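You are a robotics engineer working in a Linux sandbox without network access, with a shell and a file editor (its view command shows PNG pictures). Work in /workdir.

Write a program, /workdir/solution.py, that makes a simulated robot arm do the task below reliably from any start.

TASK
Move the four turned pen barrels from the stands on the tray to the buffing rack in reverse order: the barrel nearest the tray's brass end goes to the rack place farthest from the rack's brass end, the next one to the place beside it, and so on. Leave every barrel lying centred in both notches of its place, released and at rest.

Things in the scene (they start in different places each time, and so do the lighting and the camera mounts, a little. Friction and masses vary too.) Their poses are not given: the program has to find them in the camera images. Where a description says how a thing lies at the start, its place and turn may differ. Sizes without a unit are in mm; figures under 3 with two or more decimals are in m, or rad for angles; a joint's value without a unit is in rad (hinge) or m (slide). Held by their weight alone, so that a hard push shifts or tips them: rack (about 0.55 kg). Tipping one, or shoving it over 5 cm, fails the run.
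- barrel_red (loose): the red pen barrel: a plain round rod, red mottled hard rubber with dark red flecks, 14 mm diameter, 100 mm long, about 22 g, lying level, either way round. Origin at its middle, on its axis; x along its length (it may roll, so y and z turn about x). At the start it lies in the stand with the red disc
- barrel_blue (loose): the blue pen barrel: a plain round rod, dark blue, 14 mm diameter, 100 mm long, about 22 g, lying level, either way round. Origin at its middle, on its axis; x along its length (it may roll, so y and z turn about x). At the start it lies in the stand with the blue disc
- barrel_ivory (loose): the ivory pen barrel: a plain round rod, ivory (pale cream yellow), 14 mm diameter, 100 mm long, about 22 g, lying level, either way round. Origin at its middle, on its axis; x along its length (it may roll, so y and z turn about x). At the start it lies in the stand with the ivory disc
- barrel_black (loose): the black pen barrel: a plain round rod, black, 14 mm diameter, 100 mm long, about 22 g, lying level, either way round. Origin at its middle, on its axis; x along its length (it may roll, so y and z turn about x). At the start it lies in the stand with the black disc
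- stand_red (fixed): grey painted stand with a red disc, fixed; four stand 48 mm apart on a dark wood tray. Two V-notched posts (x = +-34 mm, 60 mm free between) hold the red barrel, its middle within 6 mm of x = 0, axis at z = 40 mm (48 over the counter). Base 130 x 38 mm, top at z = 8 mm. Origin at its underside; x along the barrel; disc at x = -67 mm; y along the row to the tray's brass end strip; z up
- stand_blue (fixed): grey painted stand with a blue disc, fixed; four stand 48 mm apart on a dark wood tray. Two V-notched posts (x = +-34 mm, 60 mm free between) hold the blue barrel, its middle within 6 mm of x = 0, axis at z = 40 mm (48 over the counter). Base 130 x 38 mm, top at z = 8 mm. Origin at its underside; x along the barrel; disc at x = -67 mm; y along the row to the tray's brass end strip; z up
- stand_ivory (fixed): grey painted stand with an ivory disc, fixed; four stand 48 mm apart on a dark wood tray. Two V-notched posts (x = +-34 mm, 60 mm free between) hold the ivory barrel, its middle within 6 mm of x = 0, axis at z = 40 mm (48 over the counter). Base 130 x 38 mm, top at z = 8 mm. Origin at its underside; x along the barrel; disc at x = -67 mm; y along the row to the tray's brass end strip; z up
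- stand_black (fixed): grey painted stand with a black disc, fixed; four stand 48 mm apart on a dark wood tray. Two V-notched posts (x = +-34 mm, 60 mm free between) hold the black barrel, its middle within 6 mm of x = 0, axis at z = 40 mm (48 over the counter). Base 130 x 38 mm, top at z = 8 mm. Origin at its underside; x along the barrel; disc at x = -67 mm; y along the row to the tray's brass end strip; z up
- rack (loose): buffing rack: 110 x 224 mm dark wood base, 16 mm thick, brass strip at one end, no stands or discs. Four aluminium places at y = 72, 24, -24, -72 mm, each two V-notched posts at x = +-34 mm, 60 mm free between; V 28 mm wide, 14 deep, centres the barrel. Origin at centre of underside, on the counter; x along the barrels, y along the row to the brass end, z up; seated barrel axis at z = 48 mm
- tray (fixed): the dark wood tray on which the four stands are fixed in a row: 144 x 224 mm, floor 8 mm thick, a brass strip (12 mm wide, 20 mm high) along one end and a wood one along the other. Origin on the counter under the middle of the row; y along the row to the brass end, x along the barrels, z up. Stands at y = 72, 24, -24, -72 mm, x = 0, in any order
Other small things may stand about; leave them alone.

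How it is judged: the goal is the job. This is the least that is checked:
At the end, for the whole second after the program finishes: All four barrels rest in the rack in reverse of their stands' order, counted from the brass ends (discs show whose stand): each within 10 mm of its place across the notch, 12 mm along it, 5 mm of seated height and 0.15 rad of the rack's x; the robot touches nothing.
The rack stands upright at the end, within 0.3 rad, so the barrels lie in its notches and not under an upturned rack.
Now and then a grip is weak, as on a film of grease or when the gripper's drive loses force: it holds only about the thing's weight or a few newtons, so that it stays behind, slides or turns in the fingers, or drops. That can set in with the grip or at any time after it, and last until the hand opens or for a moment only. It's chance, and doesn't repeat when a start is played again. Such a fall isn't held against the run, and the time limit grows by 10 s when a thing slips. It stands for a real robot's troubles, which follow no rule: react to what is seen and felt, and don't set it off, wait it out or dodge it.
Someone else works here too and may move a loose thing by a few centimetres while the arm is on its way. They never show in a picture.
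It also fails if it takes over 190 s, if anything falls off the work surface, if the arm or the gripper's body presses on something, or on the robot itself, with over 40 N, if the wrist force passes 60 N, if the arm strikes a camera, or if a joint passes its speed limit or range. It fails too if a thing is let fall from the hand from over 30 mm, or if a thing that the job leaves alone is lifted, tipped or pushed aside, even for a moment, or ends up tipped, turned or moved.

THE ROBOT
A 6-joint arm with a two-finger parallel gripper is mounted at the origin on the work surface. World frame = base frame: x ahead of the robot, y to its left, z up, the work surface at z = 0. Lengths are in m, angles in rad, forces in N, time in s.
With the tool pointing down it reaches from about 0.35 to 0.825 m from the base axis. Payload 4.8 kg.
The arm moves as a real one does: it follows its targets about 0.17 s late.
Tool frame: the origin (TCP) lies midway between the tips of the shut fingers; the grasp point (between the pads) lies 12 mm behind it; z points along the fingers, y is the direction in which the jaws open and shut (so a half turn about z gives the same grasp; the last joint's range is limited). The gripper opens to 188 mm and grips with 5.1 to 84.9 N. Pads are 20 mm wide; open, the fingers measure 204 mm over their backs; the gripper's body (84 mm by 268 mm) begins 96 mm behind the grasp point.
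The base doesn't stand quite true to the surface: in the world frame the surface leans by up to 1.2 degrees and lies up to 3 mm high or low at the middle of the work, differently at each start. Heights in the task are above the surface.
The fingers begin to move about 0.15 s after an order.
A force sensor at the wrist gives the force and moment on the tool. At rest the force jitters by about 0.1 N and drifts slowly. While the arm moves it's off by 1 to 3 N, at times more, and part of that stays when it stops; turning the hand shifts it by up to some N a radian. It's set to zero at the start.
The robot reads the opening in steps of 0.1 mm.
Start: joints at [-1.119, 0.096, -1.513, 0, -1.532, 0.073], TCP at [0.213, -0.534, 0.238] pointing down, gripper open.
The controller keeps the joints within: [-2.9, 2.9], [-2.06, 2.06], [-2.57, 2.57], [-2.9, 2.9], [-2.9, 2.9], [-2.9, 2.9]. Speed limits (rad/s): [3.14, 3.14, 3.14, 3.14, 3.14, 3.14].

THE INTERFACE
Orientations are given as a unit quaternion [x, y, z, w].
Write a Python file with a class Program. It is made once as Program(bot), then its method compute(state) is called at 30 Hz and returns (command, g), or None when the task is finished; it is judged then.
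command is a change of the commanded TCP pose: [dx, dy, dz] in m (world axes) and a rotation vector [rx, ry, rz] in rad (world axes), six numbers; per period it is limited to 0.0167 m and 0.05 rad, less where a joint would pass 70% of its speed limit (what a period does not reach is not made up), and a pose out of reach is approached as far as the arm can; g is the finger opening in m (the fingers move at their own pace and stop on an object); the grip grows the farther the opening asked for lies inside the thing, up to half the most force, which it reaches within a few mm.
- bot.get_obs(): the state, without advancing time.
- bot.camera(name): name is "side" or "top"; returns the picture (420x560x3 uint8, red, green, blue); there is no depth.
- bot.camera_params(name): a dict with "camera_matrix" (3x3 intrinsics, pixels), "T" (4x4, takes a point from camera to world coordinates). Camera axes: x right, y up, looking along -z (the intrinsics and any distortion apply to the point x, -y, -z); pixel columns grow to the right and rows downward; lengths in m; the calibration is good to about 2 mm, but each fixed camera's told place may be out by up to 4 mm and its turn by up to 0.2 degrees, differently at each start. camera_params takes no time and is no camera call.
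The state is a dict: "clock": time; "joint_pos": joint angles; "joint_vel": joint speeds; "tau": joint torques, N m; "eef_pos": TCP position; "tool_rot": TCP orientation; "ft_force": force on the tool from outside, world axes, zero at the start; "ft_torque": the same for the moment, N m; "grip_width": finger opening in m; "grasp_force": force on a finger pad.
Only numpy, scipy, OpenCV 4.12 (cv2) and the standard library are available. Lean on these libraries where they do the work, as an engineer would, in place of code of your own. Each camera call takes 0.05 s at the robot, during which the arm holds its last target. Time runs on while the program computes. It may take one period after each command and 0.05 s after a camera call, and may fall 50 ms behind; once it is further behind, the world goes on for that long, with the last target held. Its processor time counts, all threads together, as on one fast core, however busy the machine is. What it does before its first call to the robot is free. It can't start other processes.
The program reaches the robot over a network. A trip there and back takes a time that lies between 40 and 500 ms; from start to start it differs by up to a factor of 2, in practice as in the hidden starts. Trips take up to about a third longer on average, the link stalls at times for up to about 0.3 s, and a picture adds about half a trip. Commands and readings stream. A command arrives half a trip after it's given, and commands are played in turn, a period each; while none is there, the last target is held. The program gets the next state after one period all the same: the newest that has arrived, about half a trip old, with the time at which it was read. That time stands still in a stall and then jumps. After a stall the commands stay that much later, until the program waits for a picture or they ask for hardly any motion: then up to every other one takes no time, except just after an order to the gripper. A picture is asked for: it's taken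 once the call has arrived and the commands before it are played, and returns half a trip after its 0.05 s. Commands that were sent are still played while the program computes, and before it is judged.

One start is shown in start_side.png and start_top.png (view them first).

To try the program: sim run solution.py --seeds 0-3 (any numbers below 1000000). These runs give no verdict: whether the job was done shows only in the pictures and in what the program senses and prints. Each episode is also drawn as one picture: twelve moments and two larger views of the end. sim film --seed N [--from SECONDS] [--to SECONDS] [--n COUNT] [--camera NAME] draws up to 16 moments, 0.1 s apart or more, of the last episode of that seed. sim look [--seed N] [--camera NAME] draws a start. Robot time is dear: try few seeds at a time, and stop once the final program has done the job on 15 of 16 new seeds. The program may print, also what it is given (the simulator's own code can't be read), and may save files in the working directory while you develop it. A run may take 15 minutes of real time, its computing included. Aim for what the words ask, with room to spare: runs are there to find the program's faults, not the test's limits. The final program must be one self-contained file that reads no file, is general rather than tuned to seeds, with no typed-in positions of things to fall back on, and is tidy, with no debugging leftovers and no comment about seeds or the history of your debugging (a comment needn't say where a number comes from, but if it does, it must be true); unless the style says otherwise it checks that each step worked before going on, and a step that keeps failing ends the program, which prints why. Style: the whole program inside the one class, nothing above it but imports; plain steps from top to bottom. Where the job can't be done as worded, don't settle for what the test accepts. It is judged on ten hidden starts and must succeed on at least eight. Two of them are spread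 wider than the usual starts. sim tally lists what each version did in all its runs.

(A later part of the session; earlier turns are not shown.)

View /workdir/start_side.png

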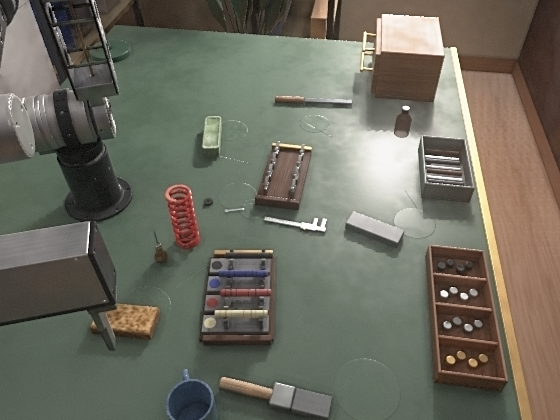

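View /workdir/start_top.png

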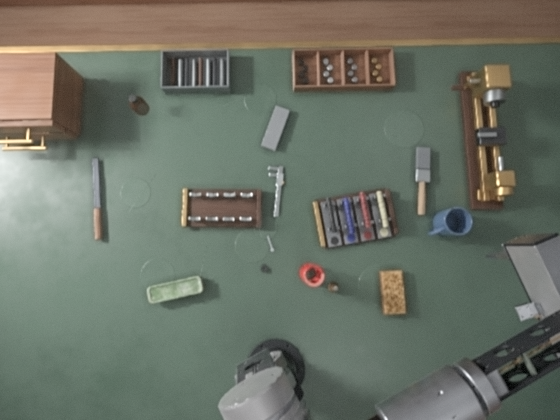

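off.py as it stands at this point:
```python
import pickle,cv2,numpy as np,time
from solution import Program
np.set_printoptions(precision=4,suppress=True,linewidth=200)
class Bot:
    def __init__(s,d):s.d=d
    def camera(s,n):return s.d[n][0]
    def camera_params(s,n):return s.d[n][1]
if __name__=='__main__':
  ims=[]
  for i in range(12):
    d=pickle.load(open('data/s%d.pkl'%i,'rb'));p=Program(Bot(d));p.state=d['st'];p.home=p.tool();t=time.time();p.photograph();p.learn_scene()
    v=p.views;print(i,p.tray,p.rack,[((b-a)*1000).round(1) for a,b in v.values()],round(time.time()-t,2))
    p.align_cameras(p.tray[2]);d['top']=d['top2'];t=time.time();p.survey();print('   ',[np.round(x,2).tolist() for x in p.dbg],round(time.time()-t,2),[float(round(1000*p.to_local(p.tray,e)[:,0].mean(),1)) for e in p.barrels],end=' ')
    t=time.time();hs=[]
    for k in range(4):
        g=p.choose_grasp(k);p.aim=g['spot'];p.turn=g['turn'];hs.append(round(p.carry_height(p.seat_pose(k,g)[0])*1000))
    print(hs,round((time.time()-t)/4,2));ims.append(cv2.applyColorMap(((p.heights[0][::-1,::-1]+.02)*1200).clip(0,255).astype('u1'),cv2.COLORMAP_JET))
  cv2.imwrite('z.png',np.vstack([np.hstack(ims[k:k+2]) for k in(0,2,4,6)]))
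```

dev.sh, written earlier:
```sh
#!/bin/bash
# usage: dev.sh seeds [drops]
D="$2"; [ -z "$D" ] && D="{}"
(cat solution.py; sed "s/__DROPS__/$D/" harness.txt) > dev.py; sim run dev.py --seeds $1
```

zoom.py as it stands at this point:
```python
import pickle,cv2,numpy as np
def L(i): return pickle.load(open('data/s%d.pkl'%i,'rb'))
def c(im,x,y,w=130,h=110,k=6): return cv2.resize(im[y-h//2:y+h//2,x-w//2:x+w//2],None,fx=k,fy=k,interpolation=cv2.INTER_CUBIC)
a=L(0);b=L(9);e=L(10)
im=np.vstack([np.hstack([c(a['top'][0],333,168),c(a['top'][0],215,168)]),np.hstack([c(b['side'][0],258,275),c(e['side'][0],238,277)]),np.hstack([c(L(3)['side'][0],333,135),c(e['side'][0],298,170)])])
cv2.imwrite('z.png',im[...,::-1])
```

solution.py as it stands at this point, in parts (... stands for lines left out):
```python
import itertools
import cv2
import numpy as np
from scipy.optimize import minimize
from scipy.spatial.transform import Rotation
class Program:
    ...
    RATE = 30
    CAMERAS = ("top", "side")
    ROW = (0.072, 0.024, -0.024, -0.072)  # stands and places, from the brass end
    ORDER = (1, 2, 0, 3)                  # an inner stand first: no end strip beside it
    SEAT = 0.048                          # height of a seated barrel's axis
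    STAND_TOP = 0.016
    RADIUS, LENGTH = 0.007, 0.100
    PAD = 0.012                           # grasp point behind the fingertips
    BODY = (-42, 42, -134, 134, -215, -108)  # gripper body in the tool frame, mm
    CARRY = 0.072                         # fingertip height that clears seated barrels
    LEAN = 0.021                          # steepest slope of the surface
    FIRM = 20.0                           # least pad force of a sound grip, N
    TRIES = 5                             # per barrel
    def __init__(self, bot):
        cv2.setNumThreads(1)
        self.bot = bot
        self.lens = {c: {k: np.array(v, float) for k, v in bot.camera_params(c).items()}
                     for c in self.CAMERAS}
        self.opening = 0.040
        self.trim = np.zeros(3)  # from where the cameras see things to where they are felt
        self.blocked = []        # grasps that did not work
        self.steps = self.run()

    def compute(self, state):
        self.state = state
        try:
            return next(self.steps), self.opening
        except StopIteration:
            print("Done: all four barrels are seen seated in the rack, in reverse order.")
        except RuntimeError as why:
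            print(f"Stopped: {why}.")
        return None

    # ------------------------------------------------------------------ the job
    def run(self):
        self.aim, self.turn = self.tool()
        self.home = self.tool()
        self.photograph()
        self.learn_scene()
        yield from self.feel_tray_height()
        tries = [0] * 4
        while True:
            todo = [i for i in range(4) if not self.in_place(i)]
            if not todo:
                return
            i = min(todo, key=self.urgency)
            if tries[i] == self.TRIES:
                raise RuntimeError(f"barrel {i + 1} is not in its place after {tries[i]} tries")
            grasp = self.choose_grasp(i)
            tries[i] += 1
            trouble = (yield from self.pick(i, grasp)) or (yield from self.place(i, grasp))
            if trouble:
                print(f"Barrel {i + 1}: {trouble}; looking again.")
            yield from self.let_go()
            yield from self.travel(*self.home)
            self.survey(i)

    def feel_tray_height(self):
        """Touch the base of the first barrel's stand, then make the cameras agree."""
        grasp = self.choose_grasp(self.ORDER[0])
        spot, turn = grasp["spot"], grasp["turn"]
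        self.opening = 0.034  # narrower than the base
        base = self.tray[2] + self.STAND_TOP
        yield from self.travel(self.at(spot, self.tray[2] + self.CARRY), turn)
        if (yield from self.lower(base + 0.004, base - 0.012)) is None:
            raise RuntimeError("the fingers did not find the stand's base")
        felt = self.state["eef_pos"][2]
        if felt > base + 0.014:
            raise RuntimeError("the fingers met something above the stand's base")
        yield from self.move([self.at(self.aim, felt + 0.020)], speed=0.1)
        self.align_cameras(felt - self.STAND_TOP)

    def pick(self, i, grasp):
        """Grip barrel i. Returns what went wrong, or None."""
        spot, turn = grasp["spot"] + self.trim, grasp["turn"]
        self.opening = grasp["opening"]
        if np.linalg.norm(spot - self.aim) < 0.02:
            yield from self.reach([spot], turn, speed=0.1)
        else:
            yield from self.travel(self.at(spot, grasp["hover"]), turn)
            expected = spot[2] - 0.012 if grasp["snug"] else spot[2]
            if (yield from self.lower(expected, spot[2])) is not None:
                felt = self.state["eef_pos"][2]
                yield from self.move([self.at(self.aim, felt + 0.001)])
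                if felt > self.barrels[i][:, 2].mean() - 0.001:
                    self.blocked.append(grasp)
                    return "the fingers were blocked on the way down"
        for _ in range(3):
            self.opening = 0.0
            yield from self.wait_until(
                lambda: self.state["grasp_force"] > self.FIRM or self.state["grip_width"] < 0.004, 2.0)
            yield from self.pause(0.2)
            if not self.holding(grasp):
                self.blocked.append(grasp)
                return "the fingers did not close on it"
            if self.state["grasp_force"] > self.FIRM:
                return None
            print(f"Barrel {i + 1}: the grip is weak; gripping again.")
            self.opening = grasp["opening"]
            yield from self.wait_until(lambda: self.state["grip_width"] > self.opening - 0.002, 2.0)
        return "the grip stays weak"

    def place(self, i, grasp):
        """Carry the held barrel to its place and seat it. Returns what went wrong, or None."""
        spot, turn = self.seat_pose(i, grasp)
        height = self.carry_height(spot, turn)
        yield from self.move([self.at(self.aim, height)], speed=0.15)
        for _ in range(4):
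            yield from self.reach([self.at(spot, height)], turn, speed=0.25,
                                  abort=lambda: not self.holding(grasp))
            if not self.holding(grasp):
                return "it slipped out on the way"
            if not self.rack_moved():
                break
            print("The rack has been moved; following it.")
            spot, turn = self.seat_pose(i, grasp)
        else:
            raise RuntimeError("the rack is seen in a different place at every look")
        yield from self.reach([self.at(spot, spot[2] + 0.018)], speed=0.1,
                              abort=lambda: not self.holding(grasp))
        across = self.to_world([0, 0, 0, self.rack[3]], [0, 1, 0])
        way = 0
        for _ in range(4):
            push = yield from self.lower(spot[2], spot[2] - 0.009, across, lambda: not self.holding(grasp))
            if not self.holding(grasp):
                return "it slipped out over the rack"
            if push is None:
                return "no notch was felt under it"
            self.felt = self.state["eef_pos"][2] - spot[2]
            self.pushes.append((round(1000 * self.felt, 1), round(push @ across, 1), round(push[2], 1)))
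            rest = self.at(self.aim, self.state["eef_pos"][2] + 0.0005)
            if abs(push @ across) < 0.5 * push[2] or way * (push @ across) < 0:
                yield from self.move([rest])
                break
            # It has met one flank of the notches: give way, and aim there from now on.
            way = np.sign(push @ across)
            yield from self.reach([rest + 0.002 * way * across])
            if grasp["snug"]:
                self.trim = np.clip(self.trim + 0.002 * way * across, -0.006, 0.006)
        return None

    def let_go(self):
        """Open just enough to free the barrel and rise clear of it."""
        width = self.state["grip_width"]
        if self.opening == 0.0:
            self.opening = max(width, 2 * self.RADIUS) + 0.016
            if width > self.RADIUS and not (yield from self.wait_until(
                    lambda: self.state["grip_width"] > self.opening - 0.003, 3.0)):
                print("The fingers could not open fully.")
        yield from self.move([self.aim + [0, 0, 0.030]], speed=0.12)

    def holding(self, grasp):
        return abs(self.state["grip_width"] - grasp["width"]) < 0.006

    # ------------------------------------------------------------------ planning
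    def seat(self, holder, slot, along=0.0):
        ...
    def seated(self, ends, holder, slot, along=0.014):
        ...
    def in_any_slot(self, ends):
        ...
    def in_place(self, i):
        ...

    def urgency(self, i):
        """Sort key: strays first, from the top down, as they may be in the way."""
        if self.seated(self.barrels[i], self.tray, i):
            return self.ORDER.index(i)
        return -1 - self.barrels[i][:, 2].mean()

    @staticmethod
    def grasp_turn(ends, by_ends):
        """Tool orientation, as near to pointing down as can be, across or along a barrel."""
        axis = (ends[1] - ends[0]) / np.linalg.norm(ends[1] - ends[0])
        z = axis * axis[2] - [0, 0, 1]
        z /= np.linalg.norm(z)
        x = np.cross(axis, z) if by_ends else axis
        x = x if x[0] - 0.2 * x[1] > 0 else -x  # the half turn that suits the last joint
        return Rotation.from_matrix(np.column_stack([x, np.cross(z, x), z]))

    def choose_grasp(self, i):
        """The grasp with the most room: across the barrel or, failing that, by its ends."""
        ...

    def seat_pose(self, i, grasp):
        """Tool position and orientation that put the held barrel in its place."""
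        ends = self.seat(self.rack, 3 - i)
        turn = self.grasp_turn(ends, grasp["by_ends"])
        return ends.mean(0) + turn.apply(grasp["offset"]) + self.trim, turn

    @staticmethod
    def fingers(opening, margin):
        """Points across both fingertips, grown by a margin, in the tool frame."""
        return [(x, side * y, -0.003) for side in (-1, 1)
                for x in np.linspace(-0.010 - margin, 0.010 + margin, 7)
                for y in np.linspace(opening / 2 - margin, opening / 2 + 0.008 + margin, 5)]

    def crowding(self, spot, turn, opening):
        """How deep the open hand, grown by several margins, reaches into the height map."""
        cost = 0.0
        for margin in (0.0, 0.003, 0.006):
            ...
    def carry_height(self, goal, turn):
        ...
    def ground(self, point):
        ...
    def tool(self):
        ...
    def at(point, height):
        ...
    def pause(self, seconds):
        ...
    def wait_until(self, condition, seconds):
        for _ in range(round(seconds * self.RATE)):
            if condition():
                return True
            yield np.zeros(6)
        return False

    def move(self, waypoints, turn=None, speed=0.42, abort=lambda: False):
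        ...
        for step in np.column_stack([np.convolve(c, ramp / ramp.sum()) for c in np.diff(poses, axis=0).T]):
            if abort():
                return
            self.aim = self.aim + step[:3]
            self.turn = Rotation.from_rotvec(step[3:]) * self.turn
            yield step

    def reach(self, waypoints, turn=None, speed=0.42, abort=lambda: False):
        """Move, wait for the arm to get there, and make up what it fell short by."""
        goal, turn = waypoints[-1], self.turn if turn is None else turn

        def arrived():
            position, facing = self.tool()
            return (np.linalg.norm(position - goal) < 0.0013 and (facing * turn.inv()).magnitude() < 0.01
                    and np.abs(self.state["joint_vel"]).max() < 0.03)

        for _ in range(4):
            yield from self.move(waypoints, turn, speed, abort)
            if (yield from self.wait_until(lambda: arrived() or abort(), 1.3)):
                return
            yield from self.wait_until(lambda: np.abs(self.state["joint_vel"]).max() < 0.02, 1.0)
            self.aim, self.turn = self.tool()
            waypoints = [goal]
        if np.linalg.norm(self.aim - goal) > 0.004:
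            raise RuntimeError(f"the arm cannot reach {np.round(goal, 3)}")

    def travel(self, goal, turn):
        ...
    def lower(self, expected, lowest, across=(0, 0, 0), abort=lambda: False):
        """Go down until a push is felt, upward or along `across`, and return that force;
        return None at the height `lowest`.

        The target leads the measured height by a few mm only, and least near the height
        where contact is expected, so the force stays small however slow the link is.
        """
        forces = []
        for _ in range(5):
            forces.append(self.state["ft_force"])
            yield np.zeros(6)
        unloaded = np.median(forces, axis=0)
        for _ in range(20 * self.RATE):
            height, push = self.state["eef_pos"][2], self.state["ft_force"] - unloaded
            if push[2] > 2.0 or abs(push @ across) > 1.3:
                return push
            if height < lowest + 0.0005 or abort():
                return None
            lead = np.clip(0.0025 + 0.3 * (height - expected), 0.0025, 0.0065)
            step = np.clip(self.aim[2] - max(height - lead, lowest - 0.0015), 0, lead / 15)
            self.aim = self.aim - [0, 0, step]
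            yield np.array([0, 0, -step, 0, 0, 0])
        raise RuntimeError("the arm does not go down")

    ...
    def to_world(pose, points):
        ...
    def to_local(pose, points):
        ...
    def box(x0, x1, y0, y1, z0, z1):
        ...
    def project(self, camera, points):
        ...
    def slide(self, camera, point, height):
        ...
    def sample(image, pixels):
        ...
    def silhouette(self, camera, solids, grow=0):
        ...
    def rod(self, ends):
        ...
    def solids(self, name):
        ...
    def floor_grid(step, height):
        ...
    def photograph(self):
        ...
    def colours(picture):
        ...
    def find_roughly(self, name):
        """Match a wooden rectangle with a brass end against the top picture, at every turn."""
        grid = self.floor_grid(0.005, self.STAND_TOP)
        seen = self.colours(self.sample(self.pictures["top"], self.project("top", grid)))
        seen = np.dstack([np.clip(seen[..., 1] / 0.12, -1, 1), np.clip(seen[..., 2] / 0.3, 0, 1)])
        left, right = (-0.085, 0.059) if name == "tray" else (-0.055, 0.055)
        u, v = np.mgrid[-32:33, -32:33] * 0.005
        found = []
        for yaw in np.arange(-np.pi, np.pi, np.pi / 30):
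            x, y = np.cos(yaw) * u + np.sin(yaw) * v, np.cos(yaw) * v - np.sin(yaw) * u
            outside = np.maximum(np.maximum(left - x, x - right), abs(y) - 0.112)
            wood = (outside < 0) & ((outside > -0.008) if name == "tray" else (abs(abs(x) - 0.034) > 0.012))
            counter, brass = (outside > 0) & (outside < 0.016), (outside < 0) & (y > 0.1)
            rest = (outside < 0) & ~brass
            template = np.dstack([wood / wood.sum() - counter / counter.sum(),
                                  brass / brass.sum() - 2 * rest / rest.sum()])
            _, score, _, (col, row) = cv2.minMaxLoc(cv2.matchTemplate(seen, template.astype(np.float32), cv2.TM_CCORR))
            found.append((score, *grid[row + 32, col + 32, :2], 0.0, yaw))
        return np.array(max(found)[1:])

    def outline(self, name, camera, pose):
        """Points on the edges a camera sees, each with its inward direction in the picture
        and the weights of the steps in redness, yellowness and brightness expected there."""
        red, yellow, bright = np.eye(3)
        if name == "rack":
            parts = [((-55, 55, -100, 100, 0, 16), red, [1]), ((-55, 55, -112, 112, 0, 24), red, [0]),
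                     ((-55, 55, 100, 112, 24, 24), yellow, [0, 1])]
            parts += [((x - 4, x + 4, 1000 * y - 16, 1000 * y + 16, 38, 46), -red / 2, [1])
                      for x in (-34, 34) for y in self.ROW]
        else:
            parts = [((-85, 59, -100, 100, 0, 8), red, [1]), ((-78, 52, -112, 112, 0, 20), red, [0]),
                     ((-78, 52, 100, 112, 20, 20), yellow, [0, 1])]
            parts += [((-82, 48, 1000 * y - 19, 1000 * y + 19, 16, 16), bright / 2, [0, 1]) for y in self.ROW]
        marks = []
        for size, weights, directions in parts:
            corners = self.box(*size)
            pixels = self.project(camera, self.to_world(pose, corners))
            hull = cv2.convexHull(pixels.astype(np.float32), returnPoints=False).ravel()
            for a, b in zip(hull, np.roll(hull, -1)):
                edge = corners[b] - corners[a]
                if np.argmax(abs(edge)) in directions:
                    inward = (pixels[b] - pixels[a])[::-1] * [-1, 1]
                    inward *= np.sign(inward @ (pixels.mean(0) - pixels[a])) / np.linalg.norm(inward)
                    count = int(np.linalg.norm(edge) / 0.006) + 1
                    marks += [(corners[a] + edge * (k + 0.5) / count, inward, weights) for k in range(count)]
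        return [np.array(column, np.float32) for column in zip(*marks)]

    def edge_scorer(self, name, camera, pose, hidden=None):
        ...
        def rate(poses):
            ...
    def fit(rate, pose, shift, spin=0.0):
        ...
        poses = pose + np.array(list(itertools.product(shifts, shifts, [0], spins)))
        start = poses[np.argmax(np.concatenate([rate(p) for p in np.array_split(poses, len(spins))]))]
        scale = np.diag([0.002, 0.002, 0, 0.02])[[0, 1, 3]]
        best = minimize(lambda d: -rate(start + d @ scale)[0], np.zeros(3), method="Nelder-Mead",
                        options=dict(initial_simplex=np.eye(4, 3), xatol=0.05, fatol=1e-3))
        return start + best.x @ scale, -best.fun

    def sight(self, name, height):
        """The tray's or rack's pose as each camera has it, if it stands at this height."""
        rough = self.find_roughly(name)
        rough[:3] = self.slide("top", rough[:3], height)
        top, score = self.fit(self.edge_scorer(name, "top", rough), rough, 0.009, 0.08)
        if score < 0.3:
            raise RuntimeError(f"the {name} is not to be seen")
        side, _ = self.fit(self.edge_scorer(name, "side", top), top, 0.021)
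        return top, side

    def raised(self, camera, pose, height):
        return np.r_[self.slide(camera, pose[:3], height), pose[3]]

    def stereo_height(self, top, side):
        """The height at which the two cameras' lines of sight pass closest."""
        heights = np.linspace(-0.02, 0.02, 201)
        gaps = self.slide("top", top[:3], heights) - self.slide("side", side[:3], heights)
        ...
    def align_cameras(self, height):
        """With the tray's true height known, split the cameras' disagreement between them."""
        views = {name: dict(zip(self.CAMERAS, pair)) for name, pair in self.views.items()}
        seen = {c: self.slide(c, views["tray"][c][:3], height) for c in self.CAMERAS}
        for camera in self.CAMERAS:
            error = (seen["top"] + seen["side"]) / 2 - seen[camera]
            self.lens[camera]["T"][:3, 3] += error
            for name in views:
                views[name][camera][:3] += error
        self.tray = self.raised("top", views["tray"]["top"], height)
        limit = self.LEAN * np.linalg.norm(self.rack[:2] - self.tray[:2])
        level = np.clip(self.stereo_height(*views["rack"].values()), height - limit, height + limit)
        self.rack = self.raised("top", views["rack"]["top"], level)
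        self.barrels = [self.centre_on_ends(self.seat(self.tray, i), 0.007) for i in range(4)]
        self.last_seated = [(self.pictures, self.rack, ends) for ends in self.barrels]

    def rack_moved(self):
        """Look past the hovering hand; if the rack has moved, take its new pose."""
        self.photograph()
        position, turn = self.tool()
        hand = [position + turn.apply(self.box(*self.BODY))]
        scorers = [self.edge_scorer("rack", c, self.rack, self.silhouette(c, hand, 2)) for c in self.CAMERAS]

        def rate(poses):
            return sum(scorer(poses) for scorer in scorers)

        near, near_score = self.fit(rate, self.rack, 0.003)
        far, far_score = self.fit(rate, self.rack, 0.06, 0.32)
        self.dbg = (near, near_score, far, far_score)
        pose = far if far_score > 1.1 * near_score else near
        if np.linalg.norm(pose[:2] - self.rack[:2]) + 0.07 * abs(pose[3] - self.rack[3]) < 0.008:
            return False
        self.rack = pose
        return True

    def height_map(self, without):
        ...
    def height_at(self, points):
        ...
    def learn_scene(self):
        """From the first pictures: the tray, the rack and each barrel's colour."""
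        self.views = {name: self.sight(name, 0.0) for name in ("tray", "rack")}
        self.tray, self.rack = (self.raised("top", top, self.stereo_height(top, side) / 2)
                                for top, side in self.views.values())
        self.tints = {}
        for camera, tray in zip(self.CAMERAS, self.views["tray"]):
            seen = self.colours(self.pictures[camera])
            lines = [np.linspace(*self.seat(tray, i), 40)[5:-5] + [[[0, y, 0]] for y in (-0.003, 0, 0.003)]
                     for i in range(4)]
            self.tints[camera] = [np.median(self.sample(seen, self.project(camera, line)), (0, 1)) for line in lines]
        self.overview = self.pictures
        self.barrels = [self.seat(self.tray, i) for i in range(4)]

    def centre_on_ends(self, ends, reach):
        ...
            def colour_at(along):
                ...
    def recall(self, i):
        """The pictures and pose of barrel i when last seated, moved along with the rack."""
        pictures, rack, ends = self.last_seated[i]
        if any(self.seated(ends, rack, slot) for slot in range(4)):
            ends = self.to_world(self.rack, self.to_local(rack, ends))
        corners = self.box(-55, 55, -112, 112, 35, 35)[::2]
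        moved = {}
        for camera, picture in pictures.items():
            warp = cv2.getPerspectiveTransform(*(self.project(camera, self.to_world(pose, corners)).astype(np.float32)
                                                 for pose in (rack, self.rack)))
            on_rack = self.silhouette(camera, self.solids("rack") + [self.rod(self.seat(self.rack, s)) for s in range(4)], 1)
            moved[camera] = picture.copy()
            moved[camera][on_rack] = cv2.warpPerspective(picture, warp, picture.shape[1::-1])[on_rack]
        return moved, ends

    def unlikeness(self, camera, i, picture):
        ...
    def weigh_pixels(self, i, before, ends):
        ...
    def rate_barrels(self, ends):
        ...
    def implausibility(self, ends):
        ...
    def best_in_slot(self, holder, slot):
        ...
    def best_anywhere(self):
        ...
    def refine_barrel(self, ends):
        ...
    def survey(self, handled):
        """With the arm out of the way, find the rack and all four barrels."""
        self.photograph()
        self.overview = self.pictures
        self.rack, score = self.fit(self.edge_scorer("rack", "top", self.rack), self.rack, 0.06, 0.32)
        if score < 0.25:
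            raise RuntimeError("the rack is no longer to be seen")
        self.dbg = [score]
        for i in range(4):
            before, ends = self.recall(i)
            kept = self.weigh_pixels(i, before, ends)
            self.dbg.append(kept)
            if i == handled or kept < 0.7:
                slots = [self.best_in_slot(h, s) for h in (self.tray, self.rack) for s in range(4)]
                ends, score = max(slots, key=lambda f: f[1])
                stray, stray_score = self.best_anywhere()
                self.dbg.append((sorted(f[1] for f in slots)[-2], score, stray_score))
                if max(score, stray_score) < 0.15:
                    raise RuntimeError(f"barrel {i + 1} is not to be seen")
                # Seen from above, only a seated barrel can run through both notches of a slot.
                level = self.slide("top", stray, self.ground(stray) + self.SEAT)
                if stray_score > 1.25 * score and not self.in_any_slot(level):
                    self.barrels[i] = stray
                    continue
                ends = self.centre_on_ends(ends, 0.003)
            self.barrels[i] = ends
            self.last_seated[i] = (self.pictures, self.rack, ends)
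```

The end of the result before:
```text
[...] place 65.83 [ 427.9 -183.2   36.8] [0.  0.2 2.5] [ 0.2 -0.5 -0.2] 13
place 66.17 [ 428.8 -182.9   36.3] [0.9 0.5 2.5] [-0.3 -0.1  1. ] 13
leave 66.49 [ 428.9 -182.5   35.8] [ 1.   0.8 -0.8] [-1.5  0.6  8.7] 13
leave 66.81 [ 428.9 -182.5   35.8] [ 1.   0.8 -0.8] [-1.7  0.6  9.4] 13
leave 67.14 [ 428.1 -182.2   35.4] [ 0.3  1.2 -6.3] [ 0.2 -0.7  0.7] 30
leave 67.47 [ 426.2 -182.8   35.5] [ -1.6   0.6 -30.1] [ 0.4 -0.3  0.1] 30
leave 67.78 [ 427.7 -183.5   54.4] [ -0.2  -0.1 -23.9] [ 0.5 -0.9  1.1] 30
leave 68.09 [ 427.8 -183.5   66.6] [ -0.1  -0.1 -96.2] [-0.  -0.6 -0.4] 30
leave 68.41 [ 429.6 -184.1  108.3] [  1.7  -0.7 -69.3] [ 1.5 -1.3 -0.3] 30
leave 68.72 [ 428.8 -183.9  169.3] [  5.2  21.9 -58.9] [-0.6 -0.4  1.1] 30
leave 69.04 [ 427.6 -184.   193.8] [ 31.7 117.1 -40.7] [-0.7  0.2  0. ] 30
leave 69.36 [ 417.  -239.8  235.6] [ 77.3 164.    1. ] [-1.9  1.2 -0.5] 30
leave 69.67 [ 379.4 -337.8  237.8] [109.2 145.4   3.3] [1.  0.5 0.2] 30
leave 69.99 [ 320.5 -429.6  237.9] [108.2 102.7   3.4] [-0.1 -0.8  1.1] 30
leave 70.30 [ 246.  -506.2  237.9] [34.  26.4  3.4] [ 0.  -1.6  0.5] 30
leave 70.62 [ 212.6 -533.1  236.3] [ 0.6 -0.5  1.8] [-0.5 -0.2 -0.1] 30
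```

```bash
cd /workdir; cp solution.py sol_dbg.py; python3 - <<'E'
import re
s=open('solution.py').read()
def R(a,b):
    global s
    assert s.count(a)==1,a
    s=s.replace(a,b)
s=re.sub(r"\n +self\.dbg[^\n]*","",s)
a=s.index("    def feel_tray_height");b=s.index("    def let_go")
s=s[:a]+'''    def feel_tray_height(self):
        """Touch the base of the first barrel's stand, then make the cameras agree."""
        grasp = self.choose_grasp(self.ORDER[0])
        base, across = self.tray[2] + self.STAND_TOP, self.row_direction(self.tray)
        self.opening = 0.034  # narrower than the base
        yield from self.approach(self.at(grasp["spot"], self.tray[2] + self.CARRY), grasp["turn"])
        for _ in range(3):
            yield from self.tare()
            if not (yield from self.lower(base + 0.004, base - 0.013)):
                raise RuntimeError("the fingers did not find the stand's base")
            felt, way = self.state["eef_pos"][2], np.sign(self.push() @ across)
            yield from self.move([self.at(self.aim, felt + 0.020)], speed=0.1)
            if felt < base + 0.014:
                self.align_cameras(felt - self.STAND_TOP)
                return
            yield from self.reach([self.aim + 0.005 * way * across])
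        raise RuntimeError("the fingers keep meeting something above the stand's base")

    def pick(self, i, grasp):
        """Grip barrel i firmly. Returns what went wrong, or None."""
        spot, turn = grasp["spot"] + self.trim, grasp["turn"]
        self.opening = grasp["opening"]
        if np.linalg.norm(spot - self.aim) < 0.025:
            yield from self.reach([spot], turn, speed=0.1)
        else:
            yield from self.approach(self.at(spot, grasp["hover"]), turn)
            yield from self.tare()
            if (yield from self.lower(spot[2] - 0.012 if grasp["seated"] else spot[2], spot[2])):
                felt = self.state["eef_pos"][2]
                yield from self.move([self.at(self.aim, felt + 0.001)])
                if felt > self.barrels[i][:, 2].mean() - 0.001:
                    self.failed_grasps.append(grasp)
                    return "the fingers were blocked on the way down"
        for _ in range(3):
            self.opening = 0.0
            yield from self.wait_until(
                lambda: self.state["grasp_force"] > self.FIRM or self.state["grip_width"] < 0.004, 2.0)
            yield from self.pause(0.2)
            if not self.holding(grasp):
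                self.failed_grasps.append(grasp)
                return "the fingers did not close on it"
            if self.state["grasp_force"] > self.FIRM:
                return None
            print(f"Barrel {i + 1}: the grip is weak; gripping again.")
            self.opening = grasp["opening"]
            yield from self.wait_until(lambda: self.state["grip_width"] > self.opening - 0.002, 2.0)
        return "the grip stays weak"

    def carry(self, i, grasp):
        """Bring the held barrel, low, over its place. Returns what went wrong, or None."""
        height = self.carry_height(*self.seat_pose(i, grasp))
        yield from self.move([self.at(self.aim, height)], speed=0.15)
        for _ in range(4):
            spot, turn = self.seat_pose(i, grasp)
            yield from self.reach([self.at(spot, height)], turn, 0.25, abort=lambda: not self.holding(grasp))
            if not self.holding(grasp):
                return "it slipped out on the way"
            if not self.rack_moved():
                return None
            print("The rack has been moved; following it.")
        raise RuntimeError("the rack is seen in a different place at every look")

    def set_down(self, i, grasp):
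        """Lower the held barrel into its notches by feel. Returns what went wrong, or None."""
        def lost():
            return not self.holding(grasp)

        spot, _ = self.seat_pose(i, grasp)
        across, way = self.row_direction(self.rack), 0
        yield from self.reach([self.at(spot, spot[2] + 0.018)], speed=0.1, abort=lost)
        yield from self.tare()
        for _ in range(4):
            touched = yield from self.lower(spot[2], spot[2] - 0.011, across, lost)
            if lost():
                return "it slipped out over the rack"
            if not touched:
                return "no notch was felt under it"
            sideways, upward = self.push() @ across, self.push()[2]
            rest = self.at(self.aim, self.state["eef_pos"][2] + 0.0005)
            if abs(sideways) < 0.5 * upward or way * sideways < 0:
                yield from self.move([rest])
                break
            # It has met one flank of the notches: give way, and aim there from now on.
            way = np.sign(sideways)
            if grasp["seated"]:
                self.trim = np.clip(self.trim + 0.002 * way * across, -0.006, 0.006)
            yield from self.move([rest + 0.002 * way * across + [0, 0, 0.003]])
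            yield from self.pause(0.5)
            if not (yield from self.wait_until(lambda: np.abs(self.push()[1:]).max() < 0.9, 1.2)):
                break
        return None

'''+s[b:]
R('''            trouble = (yield from self.pick(i, grasp)) or (yield from self.place(i, grasp))
''','''            trouble = ((yield from self.pick(i, grasp))
                       or (yield from self.carry(i, grasp))
                       or (yield from self.set_down(i, grasp)))
''')
R("yield from self.travel(*self.home)","yield from self.go_home()")
R('''            if not todo:
                return
''','''            if not todo:
                offsets = [f"{1000 * self.to_local(self.rack, ends)[:, 0].mean():.0f}" for ends in self.barrels]
                print(f"Done: all barrels are seen in their places, off centre by {', '.join(offsets)} mm.")
                return
''')
R('''        except StopIteration:
            print("Done: all four barrels are seen seated in the rack, in reverse order.")
        except RuntimeError as why:
            print(f"Stopped: {why}.")
        return None
''','''        except StopIteration:
            return None
        except RuntimeError as why:
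            print(f"Stopped: {why}.")
            return None
''')
a=s.index("    def reach(");b=s.index("            if height < lowest")
s=s[:a]+'''    def reach(self, waypoints, turn=None, speed=0.42, within=0.0015, abort=lambda: False):
        """Move, wait for the arm to get there, and make up what it fell short by."""
        goal, turn = waypoints[-1], self.turn if turn is None else turn

        def arrived():
            position, facing = self.tool()
            return (np.linalg.norm(position - goal) < within and (facing * turn.inv()).magnitude() < 7 * within
                    and np.abs(self.state["joint_vel"]).max() < 20 * within)

        for _ in range(4):
            yield from self.move(waypoints, turn, speed, abort)
            if (yield from self.wait_until(lambda: arrived() or abort(), 1.3)):
                return
            yield from self.wait_until(lambda: np.abs(self.state["joint_vel"]).max() < 0.02, 1.0)
            self.aim, self.turn = self.tool()
            waypoints = [goal]
        if np.linalg.norm(self.aim - goal) > 3 * within:
            raise RuntimeError(f"the arm cannot reach {np.round(goal, 3)}")

    def arc_to(self, goal):
        """Waypoints round the base at the start height, which clears what stands about."""
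        radius = np.linspace(np.hypot(*self.aim[:2]), np.hypot(*goal[:2]), 8).clip(0.40, 0.74)
        bearing = np.linspace(np.arctan2(self.aim[1], self.aim[0]), np.arctan2(goal[1], goal[0]), 8)
        return list(np.column_stack([radius * np.cos(bearing), radius * np.sin(bearing), np.full(8, self.home[0][2])]))

    def approach(self, goal, turn):
        """Swing to a point above the goal, make sure of being there, and come straight down."""
        above = self.at(goal, max(goal[2] + 0.06, 0.13))
        yield from self.reach(self.arc_to(goal) + [above], turn, within=0.02)
        yield from self.reach([goal], turn, speed=0.25)

    def go_home(self):
        position, turn = self.home
        yield from self.move([self.at(self.aim, max(self.aim[2], position[2] - 0.07))])
        yield from self.reach(self.arc_to(position) + [position], turn, within=0.004)

    def tare(self):
        """Take the wrist force of the free hand as zero."""
        forces = []
        for _ in range(5):
            forces.append(self.state["ft_force"])
            yield np.zeros(6)
        self.unloaded = np.median(forces, axis=0)

    def push(self):
        return self.state["ft_force"] - self.unloaded

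    def lower(self, expected, lowest, across=(0, 0, 0), abort=lambda: False):
        """Go down until pushed up or along `across` (True), or to the height `lowest` (False).

        The target leads the measured height by a few mm only, and least near the height
        where contact is expected, so the force stays small however slow the link is.
        """
        for _ in range(20 * self.RATE):
            height = self.state["eef_pos"][2]
            if self.push()[2] > 2.0 or abs(self.push() @ across) > 1.3:
                return True
'''+s[b:]
R("abort():\n                return None\n            lead","abort():\n                return False\n            lead")
R("max(height - lead, lowest - 0.0015)","max(height - lead, lowest - 0.003)")
R("np.abs(self.push()[1:]).max() < 0.9","max(abs(self.push() @ across), self.push()[2]) < 1.0")
R('''    @staticmethod
    def box(''','''    @staticmethod
    def row_direction(pose):
        return np.array([-np.sin(pose[3]), np.cos(pose[3]), 0])

    @staticmethod
    def box(''')
s=s.replace("self.blocked = []        #","self.failed_grasps = []  #").replace("self.blocked","self.failed_grasps").replace("snug=snug","seated=seated").replace("snug","seated")
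R("  # grasps that did not work","")
R('''split the cameras' disagreement between them."""''','''share out the cameras' disagreement between them.

        The side camera takes the larger share, as its slanted view magnifies its errors.
        """''')
R('(seen["top"] + seen["side"]) / 2','(2 * seen["top"] + seen["side"]) / 3')
open('solution.py','w').write(s)
E
awk 'length>120{print FILENAME": "FNR}' solution.py; sed -n '/def seat(self/,/def tool/p' solution.py
cat > marg.py <<'E'
from off import *
import solution
rng=np.random.default_rng(1)
for i in range(12):
    d=pickle.load(open('data/s%d.pkl'%i,'rb'));p=Program(Bot(d));p.photograph();p.learn_scene();base=p.pictures['top'].copy();o=[]
    for name in('tray','rack'):
        true=getattr(p,name);u=p.project('top',true[:3]);Y,X=np.mgrid[:420,:560]
        for amp in(.5,1,1.6):
            c=u+rng.uniform(-30,30,2);g=amp*.45*np.exp(-((X-c[0])**2+(Y-c[1])**2)/2/60**2)[...,None]
            p.pictures['top']=(((base/255)**2.2+g).clip(0,1)**(1/2.2)*255).astype('f4')
            try: t,_=p.sight(name,true[2]);o.append('%.0f'%(1000*(np.linalg.norm((t-true)[:2])+.07*abs(t[3]-true[3]))))
            except RuntimeError:o.append('X')
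        o.append('|')
    print(i,*o)
E
python3 marg.py
```

```text
solution.py: 674
    def seat(self, holder, slot, along=0.0):
        """The ends of a barrel seated in a slot of the tray or rack."""
        return self.to_world(holder, [[along + s * self.LENGTH / 2, self.ROW[slot], self.SEAT]
                                      for s in (-1, 1)])

    def seated(self, ends, holder, slot, along=0.014):
        """Whether a barrel lies in both notches of a slot, at most `along` off their middle."""
        x, y, z = (self.to_local(holder, ends) - [0, self.ROW[slot], self.SEAT]).T
        return abs(x.mean()) < along and max(abs(y)) < 0.006 and max(abs(z)) < 0.005

    def in_any_slot(self, ends):
        return any(self.seated(ends, holder, slot) for holder in (self.tray, self.rack) for slot in range(4))

    def in_place(self, i):
        return self.seated(self.barrels[i], self.rack, 3 - i, along=0.006)

    def urgency(self, i):
        """Sort key: strays first, from the top down, as they may be in the way."""
        if self.seated(self.barrels[i], self.tray, i):
            return self.ORDER.index(i)
        return -1 - self.barrels[i][:, 2].mean()

    @staticmethod
    def grasp_turn(ends, by_ends):
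        """Tool orientation, as near to pointing down as can be, across or along a barrel."""
        axis = (ends[1] - ends[0]) / np.linalg.norm(ends[1] - ends[0])
        z = axis * axis[2] - [0, 0, 1]
        z /= np.linalg.norm(z)
        x = np.cross(axis, z) if by_ends else axis
        x = x if x[0] - 0.2 * x[1] > 0 else -x  # the half turn that suits the last joint
        return Rotation.from_matrix(np.column_stack([x, np.cross(z, x), z]))

    def choose_grasp(self, i):
        """The grasp with the most room: across the barrel or, failing that, by its ends."""
        ends = self.barrels[i]
        self.heights = self.height_map(i)
        seated = self.in_any_slot(ends)
        options = [(False, w, s, 0.0) for w in (0.040, 0.032, 0.025) for s in (0, 0.007, -0.007, 0.014, -0.014)]
        options += [(True, w, s, 0.3) for w in (0.128, 0.114) for s in (0, 0.004, -0.004, 0.007, -0.007)]
        best = None
        for by_ends, opening, shift, cost in options[:1] if seated else options:
            turn = self.grasp_turn(ends, by_ends)
            offset = np.array([shift, 0, self.PAD if seated else 0.008])
            spot = ends.mean(0) + turn.apply(offset)
            width = self.LENGTH if by_ends else 2 * self.RADIUS
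            cost += 20 * abs(shift) + 0.006 / (opening - width) + self.crowding(spot, turn, opening)
            cost += sum(0.5 + 0.5 * (g["opening"] == opening) for g in self.failed_grasps
                        if g["by_ends"] == by_ends and np.linalg.norm(g["spot"] - spot) < 0.004)
            if best is None or cost < best["cost"]:
                best = dict(spot=spot, turn=turn, opening=opening, width=width, offset=offset,
                            by_ends=by_ends, cost=cost, seated=seated)
        under = self.height_at(best["spot"] + best["turn"].apply(self.fingers(best["opening"], 0.008)))
        best["hover"] = max(under.max(), ends[:, 2].max() + self.RADIUS) + 0.012
        return best

    def seat_pose(self, i, grasp):
        """Tool position and orientation that put the held barrel in its place."""
        ends = self.seat(self.rack, 3 - i)
        turn = self.grasp_turn(ends, grasp["by_ends"])
        return ends.mean(0) + turn.apply(grasp["offset"]) + self.trim, turn

    @staticmethod
    def fingers(opening, margin):
        """Points across both fingertips, grown by a margin, in the tool frame."""
        return [(x, side * y, -0.003) for side in (-1, 1)
                for x in np.linspace(-0.010 - margin, 0.010 + margin, 7)
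                for y in np.linspace(opening / 2 - margin, opening / 2 + 0.008 + margin, 5)]

    def crowding(self, spot, turn, opening):
        """How deep the open hand, grown by several margins, reaches into the height map."""
        cost = 0.0
        for margin in (0.0, 0.003, 0.006):
            body = list(itertools.product(np.linspace(-0.042 - margin, 0.042 + margin, 8),
                                          np.linspace(-0.134 - margin, 0.134 + margin, 22), [self.BODY[5] / 1000]))
            for part in (self.fingers(opening, margin), body):
                points = spot + turn.apply(part)
                hit = self.height_at(points) > points[:, 2]
                cost += 3 * hit.mean() + 0.3 * hit.any()
        return cost

    def carry_height(self, goal, turn):
        """The lowest fingertip height at which barrel and hand clear all on the way to goal."""
        height = max(self.aim[2] + 0.025, max(self.ground(self.aim), self.ground(goal)) + self.CARRY)
        for half_x, half_y, rise in ((0.06, 0.025, 0.0), (0.06, 0.14, 0.1)):
            outline = np.array(list(itertools.product(np.arange(-half_x, half_x, 0.008),
                                                      np.arange(-half_y, half_y, 0.008), [0])))
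            swept = np.linspace(self.aim, goal, 40)[:, None] + np.vstack([t.apply(outline) for t in (self.turn, turn)])
            height = max(height, self.height_at(swept).max() + 0.012 - rise)
        return min(height, self.home[0][2])

    def ground(self, point):
        """Height of the surface under a point, from its heights under the tray and rack."""
        line = self.rack[:2] - self.tray[:2]
        return self.tray[2] + (self.rack[2] - self.tray[2]) * ((point[..., :2] - self.tray[:2]) @ line) / (line @ line)

    # ------------------------------------------------------------------ motion

    def tool(self):
0 X X X | 1 X X |
1 X X X | 454 454 455 |
2 0 X X | 408 408 408 |
3 0 X X | 621 621 621 |
4 X X X | 371 2 X |
5 X X X | 478 478 477 |
6 X X X | X X X |
7 0 X X | 1 477 X |
8 0 X X | 381 381 X |
9 0 X X | 487 487 X |
10 X X X | 1 X X |
11 X X X | 436 X 437 |
```

```bash
cd /workdir; python3 - <<'E'
s=open('solution.py').read()
def R(a,b):
    global s
    assert s.count(a)==1,a
    s=s.replace(a,b)
R('''        seen = self.colours(self.sample(self.pictures["top"], self.project("top", grid)))
        seen = np.dstack([np.clip(seen[..., 1] / 0.12, -1, 1), np.clip(seen[..., 2] / 0.3, 0, 1)])
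''','''        seen = self.colours(self.pictures["top"])
        # Glare washes all hues out, as far as it washes out the green of the counter around.
        counter = self.colours(cv2.medianBlur(self.pictures["top"].astype(np.uint8), 121).astype(np.float32))
        glare = np.clip(counter[..., :1] - np.median(counter[..., 0]), 0, 1)
        seen = self.sample(seen * np.exp(2.5 * glare), self.project("top", grid))
        seen = np.dstack([np.clip(seen[..., 1] / 0.12, -1, 1), np.clip(seen[..., 2] / 0.3, 0, 1)])
''')
R("# Glare washes all hues out, as far as it washes out the green of the counter around.","# Glare washes hues out, the more the brighter it makes the counter around.")
R('''            wood = (outside < 0) & ((outside > -0.008) if name == "tray" else (abs(abs(x) - 0.034) > 0.012))
            counter, brass = (outside > 0) & (outside < 0.016), (outside < 0) & (y > 0.1)
            rest = (outside < 0) & ~brass
            template = np.dstack([wood / wood.sum() - counter / counter.sum(),
''','''            wood = (outside < 0) & ((outside > -0.008) if name == "tray" else (abs(abs(x) - 0.034) > 0.012))
            around, brass = (outside > 0) & (outside < 0.016), (outside < 0) & (y > 0.1)
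            rest = (outside < 0) & ~brass
            template = np.dstack([wood / wood.sum() - around / around.sum(),
''')
R("if score < 0.3:","if score < 0.2:");R("if score < 0.25:","if score < 0.15:")
R('''            on_rack = self.silhouette(camera, self.solids("rack") + [self.rod(self.seat(self.rack, s)) for s in range(4)], 1)
''','''            on_rack = self.silhouette(camera, loaded_rack, 1)
''')
R("        moved = {}\n",'        loaded_rack = self.solids("rack") + [self.rod(self.seat(self.rack, slot)) for slot in range(4)]\n        moved = {}\n')
R('''    def seat(self, holder, slot, along=0.0):
        """The ends of a barrel seated in a slot of the tray or rack."""
        return self.to_world(holder, [[along + s * self.LENGTH / 2, self.ROW[slot], self.SEAT]
                                      for s in (-1, 1)])
''','''    def seat(self, holder, slot):
        """The ends of a barrel seated in the middle of a slot of the tray or rack."""
        return self.to_world(holder, [[side * self.LENGTH / 2, self.ROW[slot], self.SEAT] for side in (-1, 1)])
''')
open('solution.py','w').write(s)
E
sed -i 's/for amp in(.5,1,1.6)/for amp in(0,.25,.5,1,1.6)/' marg.py; python3 marg.py
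```

```text
0 0 0 0 1 1 | 0 1 0 1 X |
1 0 1 1 0 0 | 1 1 0 1 1 |
2 0 0 0 1 1 | 0 1 1 1 1 |
3 0 0 0 1 0 | 0 1 0 2 2 |
4 1 0 0 0 1 | 0 1 1 1 2 |
5 0 0 0 0 0 | 0 1 1 10 11 |
6 0 0 0 0 0 | 0 0 0 0 0 |
7 0 0 1 1 0 | 0 479 479 479 479 |
8 0 0 0 0 1 | 0 0 1 1 1 |
9 0 0 0 1 1 | 0 1 3 10 477 |
10 0 0 0 0 1 | 0 1 1 0 1 |
11 0 0 1 1 X | 0 1 1 1 1 |
```

```bash
cd /workdir; python3 - <<'E'
s=open('solution.py').read()
def R(a,b):
    global s
    assert s.count(a)==1,a
    s=s.replace(a,b)
R('''        left, right = (-0.085''','''        if name == "rack":
            seen[np.linalg.norm(grid[..., :2] - self.views["tray"][0][:2], axis=2) < 0.11] = 0
        left, right = (-0.085''')
R('''        self.views = {name: self.sight(name, 0.0) for name in ("tray", "rack")}
''','''        self.views = {"tray": self.sight("tray")}
        self.views["rack"] = self.sight("rack")
''')
R('''    def sight(self, name, height):
        """The tray's or rack's pose as each camera has it, if it stands at this height."""
        rough = self.find_roughly(name)
        rough[:3] = self.slide("top", rough[:3], height)
''','''    def sight(self, name):
        """The tray's or rack's pose as each camera has it, taking the surface to be at z = 0."""
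        rough = self.find_roughly(name)
''')
R('''    def raised(self, camera, pose, height):
        return np.r_[self.slide(camera, pose[:3], height), pose[3]]''','''    def raised(self, pose, height):
        """The pose at another height that looks the same to the top camera."""
        return np.r_[self.slide("top", pose[:3], height), pose[3]]''')
s=s.replace('self.raised("top", ','self.raised(')
open('solution.py','w').write(s)
E
sed -i 's/p.sight(name,true\[2\])/p.sight(name)/' marg.py; python3 marg.py; awk 'length>120{print FILENAME": "FNR}' solution.py; python3 -m pyflakes solution.py; time sim run solution.py --seeds 100-103
```

```text
0 2 2 2 2 2 | 2 2 2 2 X |
1 1 1 1 1 1 | 0 1 1 1 1 |
2 0 1 0 1 1 | 0 1 1 2 1 |
3 1 1 1 2 1 | 2 2 2 1 1 |
4 0 0 0 0 1 | 1 1 1 1 1 |
5 1 1 1 1 1 | 1 2 2 9 10 |
6 0 1 1 0 0 | 0 1 0 1 1 |
7 0 1 1 1 1 | 1 1 1 1 4 |
8 1 1 1 1 1 | 0 0 0 1 1 |
9 0 1 1 1 1 | 0 1 3 10 X |
10 1 1 2 2 3 | 1 2 1 1 1 |
11 0 0 0 1 X | 0 1 1 1 1 |
seed 100: ran (122.12 s, 7.59 s of it while the program computed)
  peaks (forces smoothed over 0.04 s; joint_speed as a share of its limit): {'wrist_N': 10.83, 'joint_speed': 0.25}
  printed:
    Barrel 3: the grip is weak; gripping again.
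    Barrel 3: no notch was felt under it; looking again.
    Done: all barrels are seen in their places, off centre by 1, -6, -0, 1 mm.
seed 101: ran (131.03 s, 7.81 s of it while the program computed)
  peaks (forces smoothed over 0.04 s; joint_speed as a share of its limit): {'wrist_N': 10.93, 'joint_speed': 0.26}
  printed:
    Barrel 3: no notch was felt under it; looking again.
    Barrel 1: no notch was felt under it; looking again.
    Barrel 4: no notch was felt under it; looking again.
    Done: all barrels are seen in their places, off centre by -1, -1, -1, -1 mm.
seed 102: ran (130.15 s, 7.89 s of it while the program computed)
  peaks (forces smoothed over 0.04 s; joint_speed as a share of its limit): {'wrist_N': 9.44, 'joint_speed': 0.24}; upsets: ['rack was moved 26 mm at 3.4 s']
  printed:
    The rack has been moved; following it.
    Done: all barrels are seen in their places, off centre by -2, -0, -1, -0 mm.
seed 103: ran (113.17 s, 7.51 s of it while the program computed)
  peaks (forces smoothed over 0.04 s; joint_speed as a share of its limit): {'wrist_N': 8.49, 'joint_speed': 0.26}; upsets: ['rack was moved 18 mm at 16.5 s']
  printed:
    The rack has been moved; following it.
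    Barrel 2: no notch was felt under it; looking again.
    Barrel 3: no notch was felt under it; looking again.
    Barrel 1: no notch was felt under it; looking again.
    Barrel 4: no notch was felt under it; looking again.
    Done: all barrels are seen in their places, off centre by -3, -1, -1, -2 mm.
seed 100 drawn, picture: /workdir/pics/film_35_100.png
seed 101 drawn, picture: /workdir/pics/film_35_101.png
seed 102 drawn, picture: /workdir/pics/film_35_102.png
seed 103 drawn, picture: /workdir/pics/film_35_103.png
4 run

real	4m2.273s
user	0m0.021s
sys	0m0.008s
```

```bash
cd /workdir; cat > harness.txt <<'E'

import pickle, time, copy
Base = Program
class Program(Base):
    DROPS = __DROPS__
    def __init__(s, bot):
        super().__init__(bot); s.rec=[]; s.log=[]; s.n=0; s.tag=''
        s.key='%d'%(abs(s.lens['top']['T'][0,3])*1e6); s.drop=None; s.t0=time.time(); print('key',s.key)
    def save(s): pickle.dump((s.rec,s.log),open('/workdir/data/run_%s_%d.pkl'%(s.key,s.t0),'wb'))
    def say(s,*a): print('%.1f'%s.state['clock'],*a)
    def compute(s, st):
        r=super().compute(st)
        s.log.append((s.tag,st['clock'],st['eef_pos'],st['ft_force'],st['grip_width'],st['grasp_force'],getattr(s,'aim',None)))
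        if s.drop and r is not None and s.tag=='place':
            a,b,f=s.drop
            if np.linalg.norm(s.aim[:2]-a[:2])>f*np.linalg.norm(b[:2]-a[:2]): s.dn=8; s.drop=None; s.say('FORCED DROP')
        if getattr(s,'dn',0)>0 and r is not None: s.dn-=1; r=(r[0],0.022)
        if r is None: s.save()
        return r
    def snap(s,kind):
        d={k:copy.deepcopy(v) for k,v in s.__dict__.items() if k in('lens','tray','rack','barrels','tints','state','home')}
        if kind=='survey': d['last_seated']=[({c:v.astype('u1') for c,v in p.items()},r,e) for p,r,e in s.last_seated]
        s.rec.append([kind,d,None])
    def photograph(s):
        if s.tag!='survey': s.snap(s.tag or 'first')
        super().photograph(); s.rec[-1][2]={c:v.astype('u1') for c,v in s.pictures.items()}
    def survey(s,h):
        s.tag='survey'; s.snap('survey'); s.rec[-1][1]['handled']=h; r=s.rack.copy()
        try: super().survey(h)
        finally:
            o=[]
            for i,e in enumerate(s.barrels):
                if s.seated(e,s.tray,i): o.append('T%.1f'%(1000*s.to_local(s.tray,e)[:,0].mean()))
                elif s.seated(e,s.rack,3-i): o.append('R%.1f'%(1000*s.to_local(s.rack,e)[:,0].mean()))
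                else: o.append('STRAY'+str((e*1000).round().tolist()))
            s.say('survey rack d',((s.rack-r)*1000).round(1),*o); s.save()
    def align_cameras(s,h):
        t=s.tray.copy(); super().align_cameras(h); s.say('tray',s.tray.round(4),'d',((s.tray-t)*1000).round(1),'rack',s.rack.round(4))
    def pick(s,i,g):
        s.tag='pick'
        if not g['seated']: s.say('grasp',i,{k:np.round(np.float64(v),3).tolist() for k,v in g.items() if k!='turn'})
        r=yield from super().pick(i,g)
        s.say('gripped',i,'d',((s.state['eef_pos']-g['spot'])*1000).round(1),'w %.1f'%(1000*s.state['grip_width']))
        return r
    def carry(s,i,g):
        s.tag='place'; s.k=len(s.log)
        if s.n in s.DROPS: s.drop=(s.aim.copy(),s.seat_pose(i,g)[0],s.DROPS[s.n])
        s.n+=1
        return (yield from super().carry(i,g))
    def set_down(s,i,g):
        s.z0=s.seat_pose(i,g)[0][2]; s.tag='down'; s.felts=[]
        r=yield from super().set_down(i,g)
        L=s.log[s.k:]; s.say('set',i,s.felts,'trim %.1f'%(1000*s.trim[1]),'minGF %.1f'%min(l[5] for l in L)); s.tag='leave'
        return r
    def lower(s,*a):
        r=yield from super().lower(*a)
        if s.tag=='down': s.felts.append(np.round([1000*(s.state['eef_pos'][2]-s.z0),s.push()[1],s.push()[2]],1).tolist())
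        return r
E
./dev.sh 103
```

```text
seed 103: ran (115.29 s, 7.83 s of it while the program computed)
  peaks (forces smoothed over 0.04 s; joint_speed as a share of its limit): {'wrist_N': 8.42, 'joint_speed': 0.26}; upsets: ['rack was moved 18 mm at 16.6 s']
  printed:
    key 306965
    12.4 tray [ 0.5586 -0.2515 -0.0015  0.1998] d [-2.  -1.7  1.7  0. ] rack [0.4419 0.2767 0.0022 0.0903]
    14.1 gripped 1 d [-0.1 -0.5  0.1] w 13.1
    The rack has been moved; following it.
    30.3 set 1 [[-7.4, -1.4, 2.3], [-10.5, 0.7, 1.0]] trim -2.0 minGF 42.4
    Barrel 2: no notch was felt under it; looking again.
    35.4 survey rack d [0.7 3.6 0.  1.9] T-3.0 R-1.4 T1.5 T1.5
    44.1 gripped 2 d [ 0.  -2.8 -2.9] w 13.0
    55.1 set 2 [[-10.7, -0.4, 0.1]] trim -2.0 minGF 42.4
    Barrel 3: no notch was felt under it; looking again.
    60.5 survey rack d [ 0.5  2.4  0.  -6.8] T-3.0 R-1.4 R-2.2 T1.5
    69.7 gripped 0 d [ 0.1 -2.7 -3. ] w 13.0
    81.6 set 0 [[-11.1, -1.4, 1.7], [-11.4, -0.1, -0.1]] trim -4.0 minGF 42.4
    Barrel 1: no notch was felt under it; looking again.
    86.6 survey rack d [-0.7  2.4  0.  -2.1] R-2.2 R-1.4 R-2.2 T1.5
    95.6 gripped 3 d [ 0.3 -4.5 -2.9] w 13.1
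    106.8 set 3 [[-9.5, -0.0, 2.2]] trim -4.0 minGF 42.4
    112.4 survey rack d [ 0.1  0.6  0.  -2.7] R-2.2 R-1.4 R-2.2 R-0.2
    Done: all barrels are seen in their places, off centre by -2, -1, -2, -0 mm.
seed 103 drawn, picture: /workdir/pics/film_36_103.png
1 run
```

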